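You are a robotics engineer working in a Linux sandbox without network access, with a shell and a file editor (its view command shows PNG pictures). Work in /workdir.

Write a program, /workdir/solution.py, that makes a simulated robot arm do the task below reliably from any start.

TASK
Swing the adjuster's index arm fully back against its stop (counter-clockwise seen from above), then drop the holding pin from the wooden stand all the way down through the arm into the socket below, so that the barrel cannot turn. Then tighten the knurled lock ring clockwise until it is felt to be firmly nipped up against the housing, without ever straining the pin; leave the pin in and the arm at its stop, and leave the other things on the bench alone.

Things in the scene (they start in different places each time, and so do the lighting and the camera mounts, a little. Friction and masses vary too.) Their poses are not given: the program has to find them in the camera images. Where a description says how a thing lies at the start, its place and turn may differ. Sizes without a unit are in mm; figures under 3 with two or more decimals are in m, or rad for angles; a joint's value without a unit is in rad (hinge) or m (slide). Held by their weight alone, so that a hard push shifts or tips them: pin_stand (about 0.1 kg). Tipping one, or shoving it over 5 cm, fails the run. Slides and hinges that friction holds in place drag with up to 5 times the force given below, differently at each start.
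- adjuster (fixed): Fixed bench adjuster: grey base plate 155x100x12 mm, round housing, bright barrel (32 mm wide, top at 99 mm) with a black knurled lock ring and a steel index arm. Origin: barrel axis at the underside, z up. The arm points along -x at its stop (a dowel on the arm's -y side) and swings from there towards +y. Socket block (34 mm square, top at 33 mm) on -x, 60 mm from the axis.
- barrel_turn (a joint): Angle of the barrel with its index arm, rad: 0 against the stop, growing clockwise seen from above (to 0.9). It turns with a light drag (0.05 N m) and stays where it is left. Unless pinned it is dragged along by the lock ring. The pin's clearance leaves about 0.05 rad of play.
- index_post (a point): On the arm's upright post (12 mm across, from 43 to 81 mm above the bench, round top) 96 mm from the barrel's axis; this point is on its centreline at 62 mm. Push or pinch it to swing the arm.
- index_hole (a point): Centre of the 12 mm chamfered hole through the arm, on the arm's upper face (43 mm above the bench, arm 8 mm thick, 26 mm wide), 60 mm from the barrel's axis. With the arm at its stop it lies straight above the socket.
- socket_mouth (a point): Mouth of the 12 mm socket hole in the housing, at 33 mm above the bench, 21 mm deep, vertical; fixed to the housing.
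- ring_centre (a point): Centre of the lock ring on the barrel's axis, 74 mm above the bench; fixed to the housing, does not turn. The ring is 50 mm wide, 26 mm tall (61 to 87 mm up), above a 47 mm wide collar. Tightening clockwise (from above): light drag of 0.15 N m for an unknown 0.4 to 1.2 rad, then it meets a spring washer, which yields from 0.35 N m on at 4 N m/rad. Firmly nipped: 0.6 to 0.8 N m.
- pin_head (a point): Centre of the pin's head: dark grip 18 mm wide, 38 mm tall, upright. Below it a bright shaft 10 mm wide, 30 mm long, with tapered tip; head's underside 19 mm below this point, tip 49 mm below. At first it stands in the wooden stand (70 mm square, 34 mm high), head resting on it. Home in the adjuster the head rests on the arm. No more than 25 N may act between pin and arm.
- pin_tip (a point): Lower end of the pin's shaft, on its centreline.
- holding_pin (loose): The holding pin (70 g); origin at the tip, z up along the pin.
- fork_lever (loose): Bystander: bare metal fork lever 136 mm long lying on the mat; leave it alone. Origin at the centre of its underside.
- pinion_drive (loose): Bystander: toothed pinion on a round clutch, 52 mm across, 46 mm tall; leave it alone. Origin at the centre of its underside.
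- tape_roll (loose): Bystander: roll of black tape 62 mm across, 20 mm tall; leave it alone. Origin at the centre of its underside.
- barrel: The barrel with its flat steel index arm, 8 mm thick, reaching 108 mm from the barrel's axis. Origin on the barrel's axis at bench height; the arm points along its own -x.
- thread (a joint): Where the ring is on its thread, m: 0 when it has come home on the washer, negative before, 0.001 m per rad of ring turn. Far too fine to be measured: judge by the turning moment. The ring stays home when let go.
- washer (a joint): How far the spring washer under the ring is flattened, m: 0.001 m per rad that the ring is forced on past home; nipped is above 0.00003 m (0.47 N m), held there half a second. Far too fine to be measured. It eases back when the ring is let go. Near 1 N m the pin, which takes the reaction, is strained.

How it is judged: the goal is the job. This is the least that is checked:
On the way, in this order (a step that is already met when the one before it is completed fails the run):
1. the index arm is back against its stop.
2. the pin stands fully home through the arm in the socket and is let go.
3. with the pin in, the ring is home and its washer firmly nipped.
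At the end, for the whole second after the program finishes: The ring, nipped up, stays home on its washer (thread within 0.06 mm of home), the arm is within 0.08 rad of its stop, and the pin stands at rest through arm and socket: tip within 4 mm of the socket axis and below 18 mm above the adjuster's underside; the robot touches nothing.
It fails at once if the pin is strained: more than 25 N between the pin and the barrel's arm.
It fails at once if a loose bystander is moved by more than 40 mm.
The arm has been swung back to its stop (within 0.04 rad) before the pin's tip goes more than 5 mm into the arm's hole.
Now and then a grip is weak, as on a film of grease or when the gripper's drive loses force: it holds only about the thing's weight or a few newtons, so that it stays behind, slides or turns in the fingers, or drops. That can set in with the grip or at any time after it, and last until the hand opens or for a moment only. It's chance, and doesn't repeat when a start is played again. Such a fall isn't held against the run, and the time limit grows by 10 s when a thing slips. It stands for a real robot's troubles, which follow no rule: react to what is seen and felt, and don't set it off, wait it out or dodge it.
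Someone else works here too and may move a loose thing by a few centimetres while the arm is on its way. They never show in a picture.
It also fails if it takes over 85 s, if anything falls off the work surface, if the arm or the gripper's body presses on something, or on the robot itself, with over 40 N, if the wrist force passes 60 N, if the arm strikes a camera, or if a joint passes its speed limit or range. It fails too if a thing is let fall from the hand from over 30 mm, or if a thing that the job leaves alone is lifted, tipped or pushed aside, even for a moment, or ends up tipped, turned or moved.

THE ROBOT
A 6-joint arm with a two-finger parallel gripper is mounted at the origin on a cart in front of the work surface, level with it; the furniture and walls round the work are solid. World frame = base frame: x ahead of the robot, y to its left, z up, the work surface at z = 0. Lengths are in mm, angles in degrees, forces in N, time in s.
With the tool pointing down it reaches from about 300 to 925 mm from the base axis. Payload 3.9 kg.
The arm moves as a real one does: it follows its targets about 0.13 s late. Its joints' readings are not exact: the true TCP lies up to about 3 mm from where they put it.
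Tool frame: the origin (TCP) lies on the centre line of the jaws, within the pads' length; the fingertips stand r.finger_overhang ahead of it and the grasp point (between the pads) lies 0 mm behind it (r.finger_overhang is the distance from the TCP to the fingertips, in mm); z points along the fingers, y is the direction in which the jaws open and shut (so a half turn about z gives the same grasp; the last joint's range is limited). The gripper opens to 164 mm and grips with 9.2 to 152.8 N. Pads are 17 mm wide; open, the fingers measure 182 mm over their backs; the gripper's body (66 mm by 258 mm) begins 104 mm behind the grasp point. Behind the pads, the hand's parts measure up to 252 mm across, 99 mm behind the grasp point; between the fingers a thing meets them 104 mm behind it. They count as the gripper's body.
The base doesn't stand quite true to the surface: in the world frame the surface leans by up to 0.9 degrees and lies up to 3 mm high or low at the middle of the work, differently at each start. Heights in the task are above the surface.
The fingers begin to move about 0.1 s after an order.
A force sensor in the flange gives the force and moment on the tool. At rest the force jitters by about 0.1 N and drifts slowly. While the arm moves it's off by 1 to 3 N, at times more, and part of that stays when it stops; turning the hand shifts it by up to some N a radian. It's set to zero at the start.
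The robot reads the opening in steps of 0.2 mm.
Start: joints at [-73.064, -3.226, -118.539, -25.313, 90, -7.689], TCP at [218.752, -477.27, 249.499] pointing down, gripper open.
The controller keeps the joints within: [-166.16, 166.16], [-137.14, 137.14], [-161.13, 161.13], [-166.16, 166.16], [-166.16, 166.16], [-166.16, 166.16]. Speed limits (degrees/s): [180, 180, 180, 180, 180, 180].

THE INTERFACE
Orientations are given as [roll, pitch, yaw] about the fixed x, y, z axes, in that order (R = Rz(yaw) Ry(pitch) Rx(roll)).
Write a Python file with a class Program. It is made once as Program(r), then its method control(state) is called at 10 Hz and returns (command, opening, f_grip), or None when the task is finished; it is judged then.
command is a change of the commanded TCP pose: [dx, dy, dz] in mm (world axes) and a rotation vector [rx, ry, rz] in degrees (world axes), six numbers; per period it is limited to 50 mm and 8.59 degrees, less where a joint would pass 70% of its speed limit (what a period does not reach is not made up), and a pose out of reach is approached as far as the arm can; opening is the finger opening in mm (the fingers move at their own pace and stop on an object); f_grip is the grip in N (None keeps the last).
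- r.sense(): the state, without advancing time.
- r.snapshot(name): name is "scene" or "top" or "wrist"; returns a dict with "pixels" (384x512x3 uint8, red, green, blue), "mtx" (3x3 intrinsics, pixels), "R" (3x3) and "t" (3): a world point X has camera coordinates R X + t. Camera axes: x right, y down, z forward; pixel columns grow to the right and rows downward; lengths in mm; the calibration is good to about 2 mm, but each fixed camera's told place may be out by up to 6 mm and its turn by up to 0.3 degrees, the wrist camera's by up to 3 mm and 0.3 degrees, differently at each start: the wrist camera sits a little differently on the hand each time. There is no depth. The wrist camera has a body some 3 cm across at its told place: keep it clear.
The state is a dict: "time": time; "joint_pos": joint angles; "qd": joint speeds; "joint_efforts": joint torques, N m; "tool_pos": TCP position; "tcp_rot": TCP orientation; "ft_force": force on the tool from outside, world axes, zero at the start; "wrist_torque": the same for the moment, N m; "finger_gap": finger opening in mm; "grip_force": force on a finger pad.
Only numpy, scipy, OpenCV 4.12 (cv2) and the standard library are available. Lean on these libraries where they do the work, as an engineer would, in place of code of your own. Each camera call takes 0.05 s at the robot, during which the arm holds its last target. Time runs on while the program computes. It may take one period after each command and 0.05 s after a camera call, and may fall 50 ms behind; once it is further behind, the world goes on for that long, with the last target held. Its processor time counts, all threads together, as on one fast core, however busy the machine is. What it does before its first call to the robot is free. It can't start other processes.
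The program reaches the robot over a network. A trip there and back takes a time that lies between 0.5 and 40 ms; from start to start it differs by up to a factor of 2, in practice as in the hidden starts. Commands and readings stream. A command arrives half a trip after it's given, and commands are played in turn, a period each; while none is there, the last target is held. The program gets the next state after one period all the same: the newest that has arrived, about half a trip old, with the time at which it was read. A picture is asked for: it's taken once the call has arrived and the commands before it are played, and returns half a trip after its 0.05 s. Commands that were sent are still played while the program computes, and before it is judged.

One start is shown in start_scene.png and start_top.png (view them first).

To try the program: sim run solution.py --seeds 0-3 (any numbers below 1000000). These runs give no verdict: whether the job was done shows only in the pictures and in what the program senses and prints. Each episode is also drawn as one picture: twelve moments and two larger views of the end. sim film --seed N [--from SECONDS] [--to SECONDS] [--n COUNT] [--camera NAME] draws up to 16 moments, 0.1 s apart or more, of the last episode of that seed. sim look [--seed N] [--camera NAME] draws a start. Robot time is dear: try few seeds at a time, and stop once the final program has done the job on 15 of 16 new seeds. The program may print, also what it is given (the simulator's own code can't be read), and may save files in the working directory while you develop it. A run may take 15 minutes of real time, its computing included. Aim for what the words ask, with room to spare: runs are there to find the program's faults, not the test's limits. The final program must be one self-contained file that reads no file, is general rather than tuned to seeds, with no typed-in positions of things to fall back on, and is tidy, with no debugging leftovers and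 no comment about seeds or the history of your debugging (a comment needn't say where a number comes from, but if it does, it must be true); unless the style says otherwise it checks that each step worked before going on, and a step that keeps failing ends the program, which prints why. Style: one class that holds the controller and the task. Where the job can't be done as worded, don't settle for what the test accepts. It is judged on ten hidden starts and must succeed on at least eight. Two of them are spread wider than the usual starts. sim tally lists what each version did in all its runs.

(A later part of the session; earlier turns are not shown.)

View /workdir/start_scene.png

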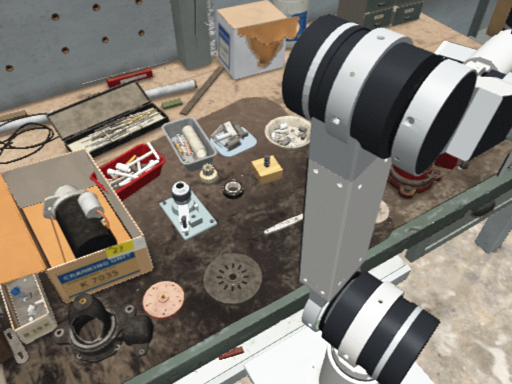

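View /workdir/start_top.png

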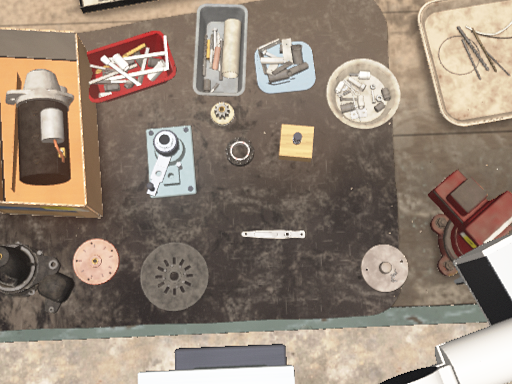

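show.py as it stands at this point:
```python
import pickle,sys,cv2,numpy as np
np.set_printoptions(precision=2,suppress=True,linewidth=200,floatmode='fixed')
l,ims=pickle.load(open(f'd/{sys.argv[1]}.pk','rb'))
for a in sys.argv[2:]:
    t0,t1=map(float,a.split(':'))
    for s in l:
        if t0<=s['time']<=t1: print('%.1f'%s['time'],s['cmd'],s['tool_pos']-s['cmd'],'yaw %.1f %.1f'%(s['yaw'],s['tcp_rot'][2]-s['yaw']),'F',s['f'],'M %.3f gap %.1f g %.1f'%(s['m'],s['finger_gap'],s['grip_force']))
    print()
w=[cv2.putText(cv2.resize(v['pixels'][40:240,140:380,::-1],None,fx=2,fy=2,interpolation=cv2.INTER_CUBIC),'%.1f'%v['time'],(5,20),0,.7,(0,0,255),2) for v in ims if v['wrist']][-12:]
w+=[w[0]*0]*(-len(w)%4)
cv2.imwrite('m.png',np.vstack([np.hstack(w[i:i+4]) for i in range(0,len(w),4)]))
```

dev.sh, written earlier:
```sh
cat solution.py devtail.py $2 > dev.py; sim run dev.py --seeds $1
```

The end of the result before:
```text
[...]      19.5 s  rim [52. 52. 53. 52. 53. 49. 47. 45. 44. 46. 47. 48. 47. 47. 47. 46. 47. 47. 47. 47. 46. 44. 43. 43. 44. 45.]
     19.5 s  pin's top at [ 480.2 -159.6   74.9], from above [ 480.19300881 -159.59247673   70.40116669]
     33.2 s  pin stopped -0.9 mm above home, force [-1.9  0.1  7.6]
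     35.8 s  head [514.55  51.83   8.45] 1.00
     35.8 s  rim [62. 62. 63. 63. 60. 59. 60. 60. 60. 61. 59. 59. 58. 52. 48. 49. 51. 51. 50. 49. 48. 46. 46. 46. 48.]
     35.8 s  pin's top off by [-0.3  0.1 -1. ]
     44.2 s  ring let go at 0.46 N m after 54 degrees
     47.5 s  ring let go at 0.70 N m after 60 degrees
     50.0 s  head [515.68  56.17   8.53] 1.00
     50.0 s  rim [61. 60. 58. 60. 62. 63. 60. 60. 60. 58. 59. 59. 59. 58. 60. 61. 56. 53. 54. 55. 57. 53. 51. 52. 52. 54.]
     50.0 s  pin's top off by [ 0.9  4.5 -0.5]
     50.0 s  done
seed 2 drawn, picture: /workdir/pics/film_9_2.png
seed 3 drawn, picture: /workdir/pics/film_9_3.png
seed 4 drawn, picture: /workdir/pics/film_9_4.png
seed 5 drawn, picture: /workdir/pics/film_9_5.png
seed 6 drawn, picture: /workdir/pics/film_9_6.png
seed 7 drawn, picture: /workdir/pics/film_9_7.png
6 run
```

```bash
cd /workdir; python3 show.py 579_-40 20.5:22.6 25.8:28 37.3:38.2| cut -c1-150; python3 - <<'E'
import pickle,glob,numpy as np
np.set_printoptions(precision=1,suppress=True,linewidth=200)
for f in sorted(glob.glob('d/[0-9]*.pk')):
    l,ims=pickle.load(open(f,'rb')); print(f,ims[1]['stand'],ims[-1]['stand'],ims[-1]['mount'][:3], 'Mmax %.2f'%max(s['m'] for s in l if s['finger_gap']>45 and s['grip_force']>5))
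E
```

View /workdir/m.png

```text
20.5 [ 454.34 -222.41   49.33] [ 0.31 -0.49  0.78] yaw -90.0 -0.0 F [3.38 0.96 1.59] M -0.129 gap 56.0 g 0.0
20.6 [ 454.34 -222.41   49.33] [ 0.33 -0.47  0.73] yaw -90.0 -0.0 F [3.43 1.05 1.71] M -0.144 gap 56.0 g 0.0
20.8 [ 454.34 -222.41   49.33] [ 0.19 -0.44  0.59] yaw -90.0 -0.0 F [3.38 0.77 1.71] M -0.135 gap 56.0 g 0.0
20.9 [ 454.34 -222.41   49.33] [ 0.18 -0.37  0.53] yaw -90.0 0.0 F [3.37 1.07 1.62] M -0.134 gap 51.0 g 0.0
21.0 [ 454.34 -222.41   49.33] [ 0.14 -0.35  0.47] yaw -90.0 -0.0 F [3.08 0.62 1.85] M -0.127 gap 37.5 g 0.0
21.1 [ 454.34 -222.41   49.33] [ 0.13 -0.37  0.48] yaw -90.0 -0.0 F [3.11 1.07 1.73] M -0.135 gap 22.8 g 0.0
21.2 [ 454.34 -222.41   49.33] [ 0.13 -0.38  0.47] yaw -90.0 -0.0 F [3.76 0.63 1.82] M -0.128 gap 17.6 g 10.0
21.3 [ 454.34 -222.41   51.18] [ 0.14 -0.36 -1.36] yaw -90.0 0.0 F [3.61 0.79 1.48] M -0.136 gap 17.6 g 10.0
21.4 [ 454.34 -222.41   56.55] [ 0.13 -0.40 -6.72] yaw -90.0 -0.0 F [3.30 0.85 1.53] M -0.143 gap 17.8 g 3.2
21.5 [ 454.34 -222.41   64.92] [ -0.35  -0.10 -14.66] yaw -90.0 -0.0 F [4.11 0.41 0.56] M -0.148 gap 17.8 g 3.1
21.6 [ 454.34 -222.41   75.47] [ -0.97   0.36 -22.01] yaw -90.0 -0.0 F [3.08 0.99 0.05] M -0.144 gap 17.8 g 3.1
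21.7 [ 454.34 -222.41   87.16] [ -0.65   0.10 -26.68] yaw -90.0 -0.0 F [ 2.80  1.17 -0.19] M -0.120 gap 17.8 g 3.1
21.8 [ 454.34 -222.41   98.85] [ -0.41  -0.06 -28.96] yaw -90.0 -0.0 F [3.61 1.27 0.20] M -0.123 gap 17.8 g 3.1
21.9 [ 454.34 -222.41  109.40] [ -0.29  -0.16 -28.60] yaw -90.0 -0.0 F [3.19 1.31 0.40] M -0.119 gap 16.5 g 0.0
22.0 [ 454.34 -222.41  117.77] [ -0.16  -0.25 -25.38] yaw -90.0 -0.0 F [3.24 0.74 1.27] M -0.122 gap 2.2 g 0.0
22.1 [ 454.34 -222.41  123.15] [ -0.08  -0.31 -19.71] yaw -90.0 -0.0 F [3.22 1.91 0.88] M -0.101 gap 0.4 g 0.0
22.2 [ 454.34 -222.41  125.00] [ -0.08  -0.30 -12.14] yaw -90.0 -0.0 F [3.75 1.43 1.45] M -0.121 gap 0.4 g 0.0
22.3 [ 454.34 -222.41  125.00] [-0.01 -0.33 -5.12] yaw -90.0 0.0 F [3.08 1.41 1.86] M -0.126 gap 0.4 g 0.0
22.4 [ 454.34 -222.41  125.00] [ 0.03 -0.34 -1.29] yaw -90.0 -0.0 F [3.42 1.11 1.79] M -0.118 gap 0.4 g 0.0
22.5 [ 453.03 -217.82  125.00] [ 1.30 -4.90 -0.06] yaw -90.0 -0.0 F [3.02 0.80 0.74] M -0.118 gap 0.4 g 0.0

25.9 [ 453.96 -222.09   49.83] [ 0.27 -0.54  0.72] yaw -90.0 -0.0 F [3.00 1.13 1.92] M -0.126 gap 56.0 g 0.0
26.1 [ 453.96 -222.09   49.83] [ 0.17 -0.46  0.61] yaw -90.0 -0.0 F [3.03 1.08 1.84] M -0.111 gap 56.0 g 0.0
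26.2 [ 453.96 -222.09   49.83] [ 0.12 -0.43  0.53] yaw -90.0 -0.0 F [2.89 1.23 1.57] M -0.125 gap 51.0 g 0.0
26.3 [ 453.96 -222.09   49.83] [ 0.08 -0.46  0.51] yaw -90.0 -0.0 F [3.17 1.06 1.43] M -0.143 gap 37.5 g 0.0
26.4 [ 453.96 -222.09   49.83] [ 0.11 -0.39  0.48] yaw -90.0 -0.0 F [3.42 1.48 1.59] M -0.126 gap 22.8 g 0.0
26.5 [ 453.96 -222.09   49.83] [ 0.13 -0.41  0.48] yaw -90.0 -0.0 F [3.18 1.16 1.81] M -0.131 gap 17.6 g 10.0
26.6 [ 453.96 -222.09   51.66] [ 0.13 -0.41 -1.34] yaw -90.0 -0.0 F [3.33 1.19 2.03] M -0.124 gap 17.6 g 10.0
26.7 [ 453.96 -222.09   57.00] [ 0.10 -0.41 -6.71] yaw -90.0 -0.0 F [3.30 1.25 1.67] M -0.121 gap 17.6 g 10.0
26.8 [ 453.96 -222.09   65.32] [ -0.37  -0.06 -14.64] yaw -90.0 -0.0 F [ 3.74  1.34 -0.30] M -0.120 gap 17.6 g 10.0
26.9 [ 453.96 -222.09   75.80] [ -1.05   0.40 -21.96] yaw -90.0 -0.0 F [ 3.57  1.57 -1.15] M -0.112 gap 17.6 g 10.0
27.0 [ 453.96 -222.09   87.41] [ -0.68   0.12 -26.54] yaw -90.0 -0.0 F [ 3.11  1.01 -0.95] M -0.120 gap 17.6 g 10.0
27.1 [ 453.96 -222.09   99.03] [ -0.39  -0.06 -28.76] yaw -90.0 -0.0 F [ 4.07  0.48 -0.95] M -0.137 gap 17.6 g 10.0
27.2 [ 453.96 -222.09  109.51] [ -0.28  -0.11 -28.42] yaw -90.0 -0.0 F [ 2.92  1.25 -0.18] M -0.111 gap 17.6 g 10.0
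27.3 [ 453.96 -222.09  117.82] [ -0.18  -0.16 -25.28] yaw -90.0 -0.0 F [ 2.62  1.79 -0.17] M -0.106 gap 17.6 g 10.0
27.4 [ 453.96 -222.09  123.16] [ -0.15  -0.18 -19.68] yaw -90.0 -0.0 F [ 2.96  1.41 -0.19] M -0.113 gap 17.6 g 10.0
27.5 [ 453.96 -222.09  125.00] [ -0.13  -0.21 -12.12] yaw -90.0 -0.0 F [3.67 1.11 0.54] M -0.132 gap 17.6 g 10.0
27.6 [ 453.96 -222.09  125.00] [-0.06 -0.28 -5.15] yaw -90.0 -0.0 F [3.57 1.29 1.09] M -0.116 gap 17.6 g 10.0
27.7 [ 453.96 -222.09  125.00] [-0.02 -0.30 -1.35] yaw -90.0 -0.0 F [2.78 0.97 0.96] M -0.114 gap 17.6 g 10.0
27.8 [ 454.63 -220.20  125.00] [-0.69 -2.17 -0.11] yaw -89.3 -0.7 F [ 2.90  1.07 -0.03] M -0.110 gap 17.6 g 10.0
27.9 [ 456.61 -214.61  125.00] [-2.73 -7.75  0.13] yaw -87.1 -2.9 F [ 3.04  1.11 -0.62] M -0.127 gap 17.6 g 10.0
28.0 [ 459.83 -205.54  125.00] [ -5.62 -16.10   0.26] yaw -83.5 -6.1 F [3.03 0.42 0.38] M -0.127 gap 17.6 g 10.0

37.4 [523.62 -25.65  64.94] [ 0.09 -0.34  1.72] yaw -12.7 0.0 F [-0.80  0.20  0.19] M 0.021 gap 17.6 g 10.0
37.5 [523.62 -25.65  64.44] [ 0.09 -0.42  1.73] yaw -12.7 -0.0 F [-0.62 -0.25 -0.24] M 0.029 gap 17.6 g 10.0
37.5 [523.62 -25.65  63.94] [ 0.11 -0.39  1.74] yaw -12.7 -0.0 F [-0.95 -0.98  1.35] M 0.021 gap 17.6 g 10.0
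37.6 [523.62 -25.65  66.11] [ 0.55 -0.50 -0.50] yaw -12.7 -0.0 F [-1.62 -0.27  5.81] M 0.032 gap 17.6 g 10.0
37.8 [523.62 -25.65  66.11] [ 0.86 -0.59 -0.59] yaw -12.7 -0.0 F [-2.68 -0.49  9.18] M 0.020 gap 17.6 g 10.0
37.9 [523.62 -25.65  66.11] [ 0.51 -0.45 -0.44] yaw -12.7 -0.0 F [ 0.30 -0.32  2.19] M 0.006 gap 17.6 g 10.0
38.0 [523.62 -25.65  66.11] [-0.28 -0.30 -0.50] yaw -12.7 -0.0 F [-0.35 -0.15  0.61] M 0.006 gap 22.8 g 0.0
38.0 [523.62 -25.65  66.11] [-0.42 -0.29 -0.32] yaw -12.7 -0.0 F [-0.04  0.13  0.76] M -0.006 gap 35.6 g 0.0
38.1 [523.62 -25.65  71.73] [-0.41 -0.29 -5.75] yaw -12.7 -0.0 F [-0.06 -0.18  0.44] M -0.002 gap 39.5 g 0.0

d/530_-81.pk [ 570.5 -319.6   34. ] [ 571.9 -319.6   37.4] [ 1.6  0.3 -0.8] Mmax 0.72
d/554_52.pk [ 491.9 -342.7   34. ] [ 489.9 -344.7   34.5] [1.1 2.4 0.1] Mmax 0.71
d/561_-42.pk [ 594.  -228.5   34. ] [ 601.1 -236.5   32.8] [-1.4  1.2  0.4] Mmax 0.71
d/568_34.pk [ 477.8 -159.4   34. ] [ 480.6 -158.9   36.9] [-0.5  0.1 -0.7] Mmax 0.70
d/579_-40.pk [ 451.2 -221.2   34. ] [ 454.8 -222.    32.8] [ 1.5 -2.1  0.1] Mmax 0.71
d/582_-12.pk [ 432.5 -263.3   34. ] [ 439.6 -267.9   33.9] [ 0.4 -0.9 -0.1] Mmax 0.71
d/648_-102.pk [ 515.1 -343.9   34. ] [ 517.  -340.    34.7] [ 1.  -0.1 -0.2] Mmax 0.69
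```

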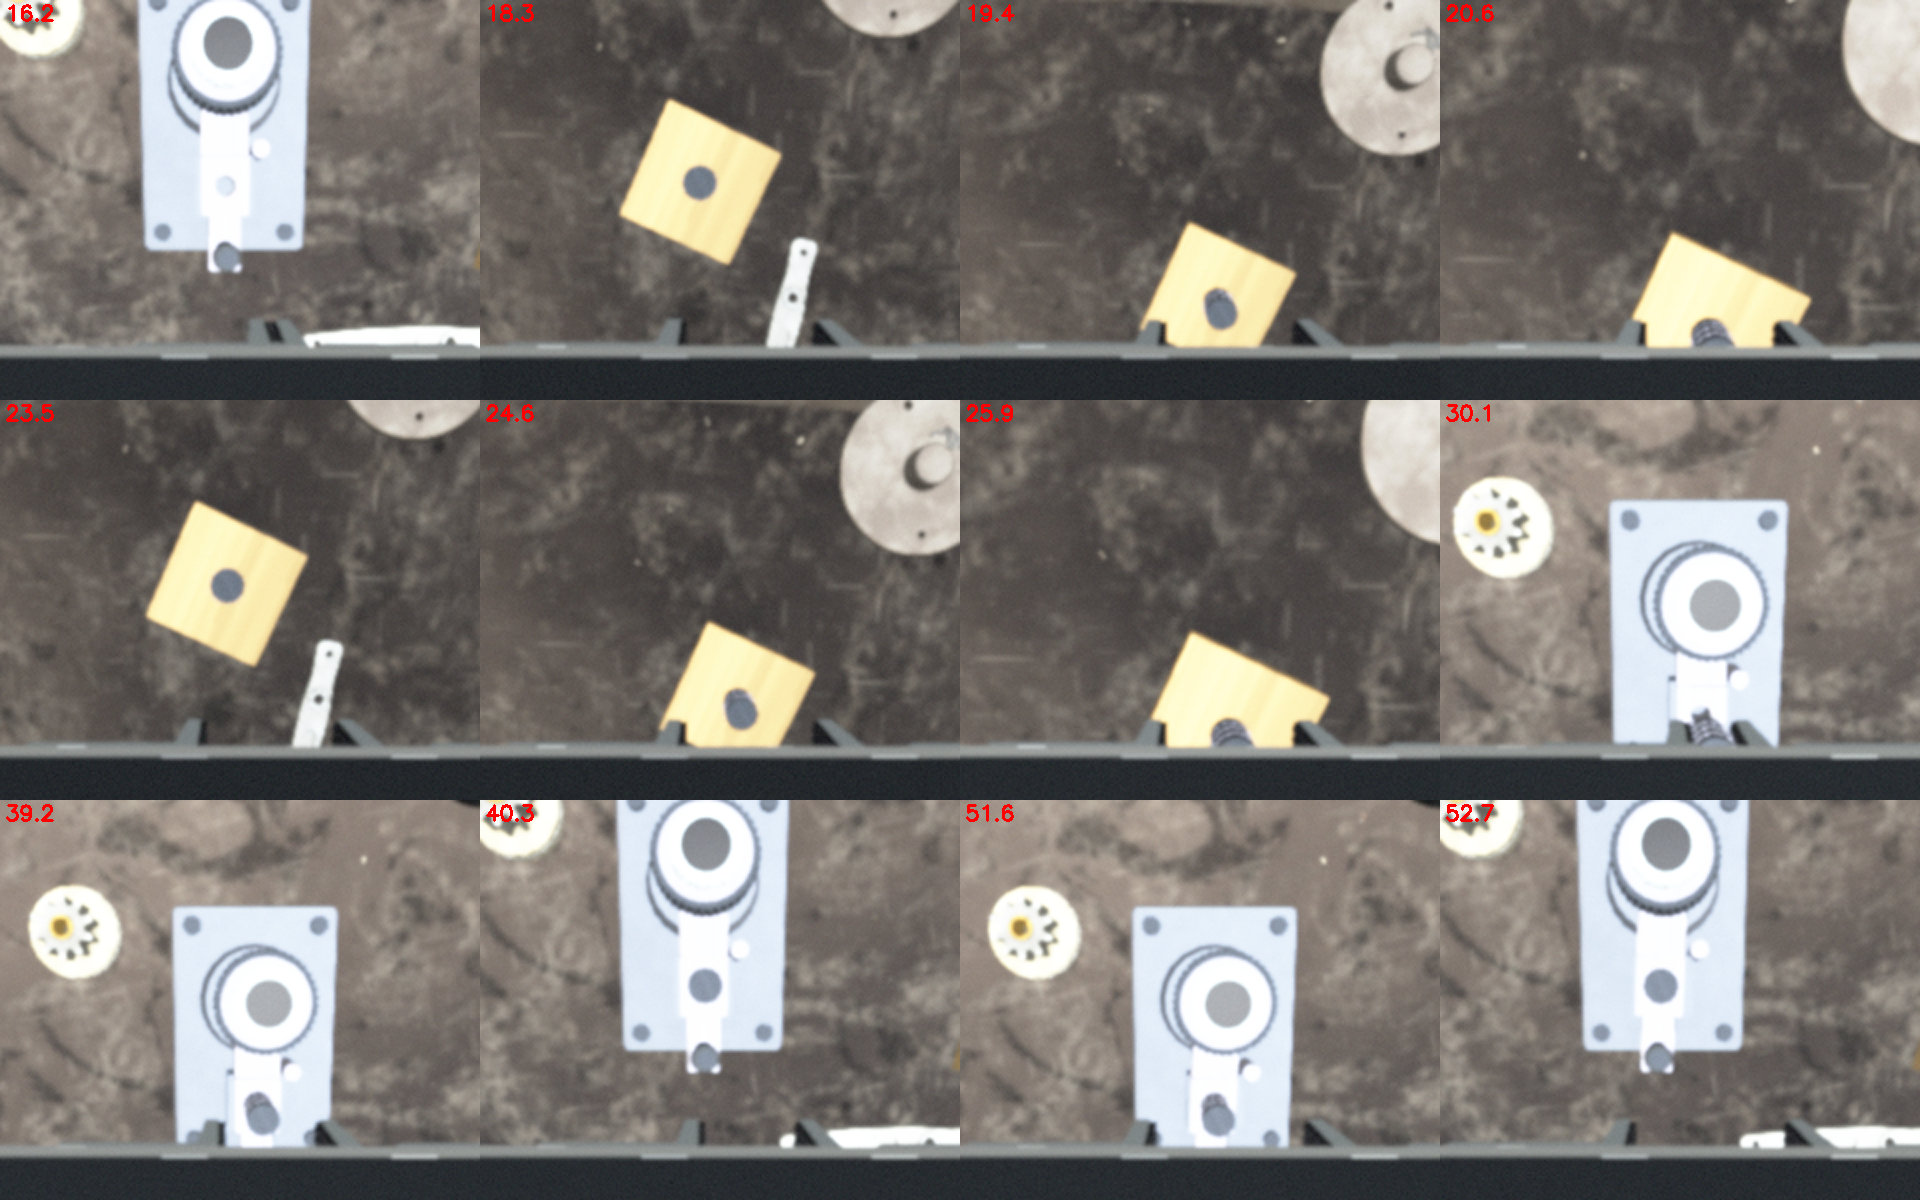

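```bash
cd /workdir; cat > drop0.py <<'E'
_B2=Program
class Program(_B2):
    def run(s):
        home=s.pos.copy(),s.yaw
        yield from s.survey()
        yield from s.pick_pin()
        g=s.insert_pin(); n=[1,10,17][int(abs(s.adjuster[0]*10))%3]; print('drop',n)
        for i in range(n): yield next(g)
        s.opening=24
        for i in range(4): yield next(g)
        s.opening=0; p=s.pos.copy()
        yield from s.wait(5); s.picture('top')
        yield from s.move([*p[:2]-s.attitude(s.yaw).apply([68,-20,0])[:2],200]); s.picture('wrist'); s.picture('top')
        yield from s.move([*home[0][:2],260],home[1]); s.picture('top'); yield from s.wait(20); s.picture('top')
E
sh dev.sh 8-10 drop0.py | grep -v "fit \[\|rim"
```

```text
seed 8: ran (24.2 s, 0.06 s of it while the program computed)
  peaks (forces smoothed over 0.04 s; joint_speed as a share of its limit): {'wrist_N': 1.92, 'joint_speed': 0.48}
  printed:
    tag 578_33
      7.7 s  adjuster at [579.7  37.5  -0.5], turned 16.0
     11.6 s  head [ 575.64 -193.8     8.28] 1.00
     12.5 s  pin's top at [ 575.6 -193.8   71.5], from above [ 575.6471359  -193.77408254   70.04543997]
    drop 1
seed 9: ran (25.43 s, 0.08 s of it while the program computed)
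  peaks (forces smoothed over 0.04 s; joint_speed as a share of its limit): {'wrist_N': 2.34, 'joint_speed': 0.49}
  printed:
    tag 560_-10
      7.5 s  adjuster at [555.  -12.6  -0.7], turned 15.6
     11.3 s  head [ 643.88 -138.61    8.27] 1.00
     12.4 s  pin's top at [ 643.9 -138.6   71.3], from above [ 643.85090946 -138.60736557   69.33675131]
    drop 17
seed 10: ran (25.73 s, 0.1 s of it while the program computed)
  peaks (forces smoothed over 0.04 s; joint_speed as a share of its limit): {'wrist_N': 2.04, 'joint_speed': 0.48}
  printed:
    tag 573_-34
      7.5 s  adjuster at [574.4 -34.9  -1.2], turned -20.3
     11.3 s  head [ 422.17 -213.47    8.37] 1.00
     12.4 s  pin's top at [ 422.2 -213.5   70.8], from above [ 422.17846895 -213.48373595   69.3434488 ]
    drop 17
seed 8 drawn, picture: /workdir/pics/film_12_8.png
seed 9 drawn, picture: /workdir/pics/film_12_9.png
seed 10 drawn, picture: /workdir/pics/film_12_10.png
3 run
```

```bash
cd /workdir; mkdir -p dd; mv d/578_33.pk d/560_-10.pk d/573_-34.pk dd/; python3 - <<'E'
import pickle,cv2,numpy as np,glob
rows=[]
for f in sorted(glob.glob('dd/*.pk')):
    l,ims=pickle.load(open(f,'rb')); P=lambda v:v['pixels'][...,::-1]
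    big=lambda x:cv2.resize(x[60:300,130:450],(512,384),interpolation=cv2.INTER_CUBIC)
    rows.append(np.hstack([P(ims[-4]),big(P(ims[-2])),big(P(ims[-1])),big(cv2.convertScaleAbs(cv2.absdiff(P(ims[-1]),P(ims[0])),alpha=3))]))
cv2.imwrite('m.png',np.vstack(rows))
E
```

View /workdir/m.png

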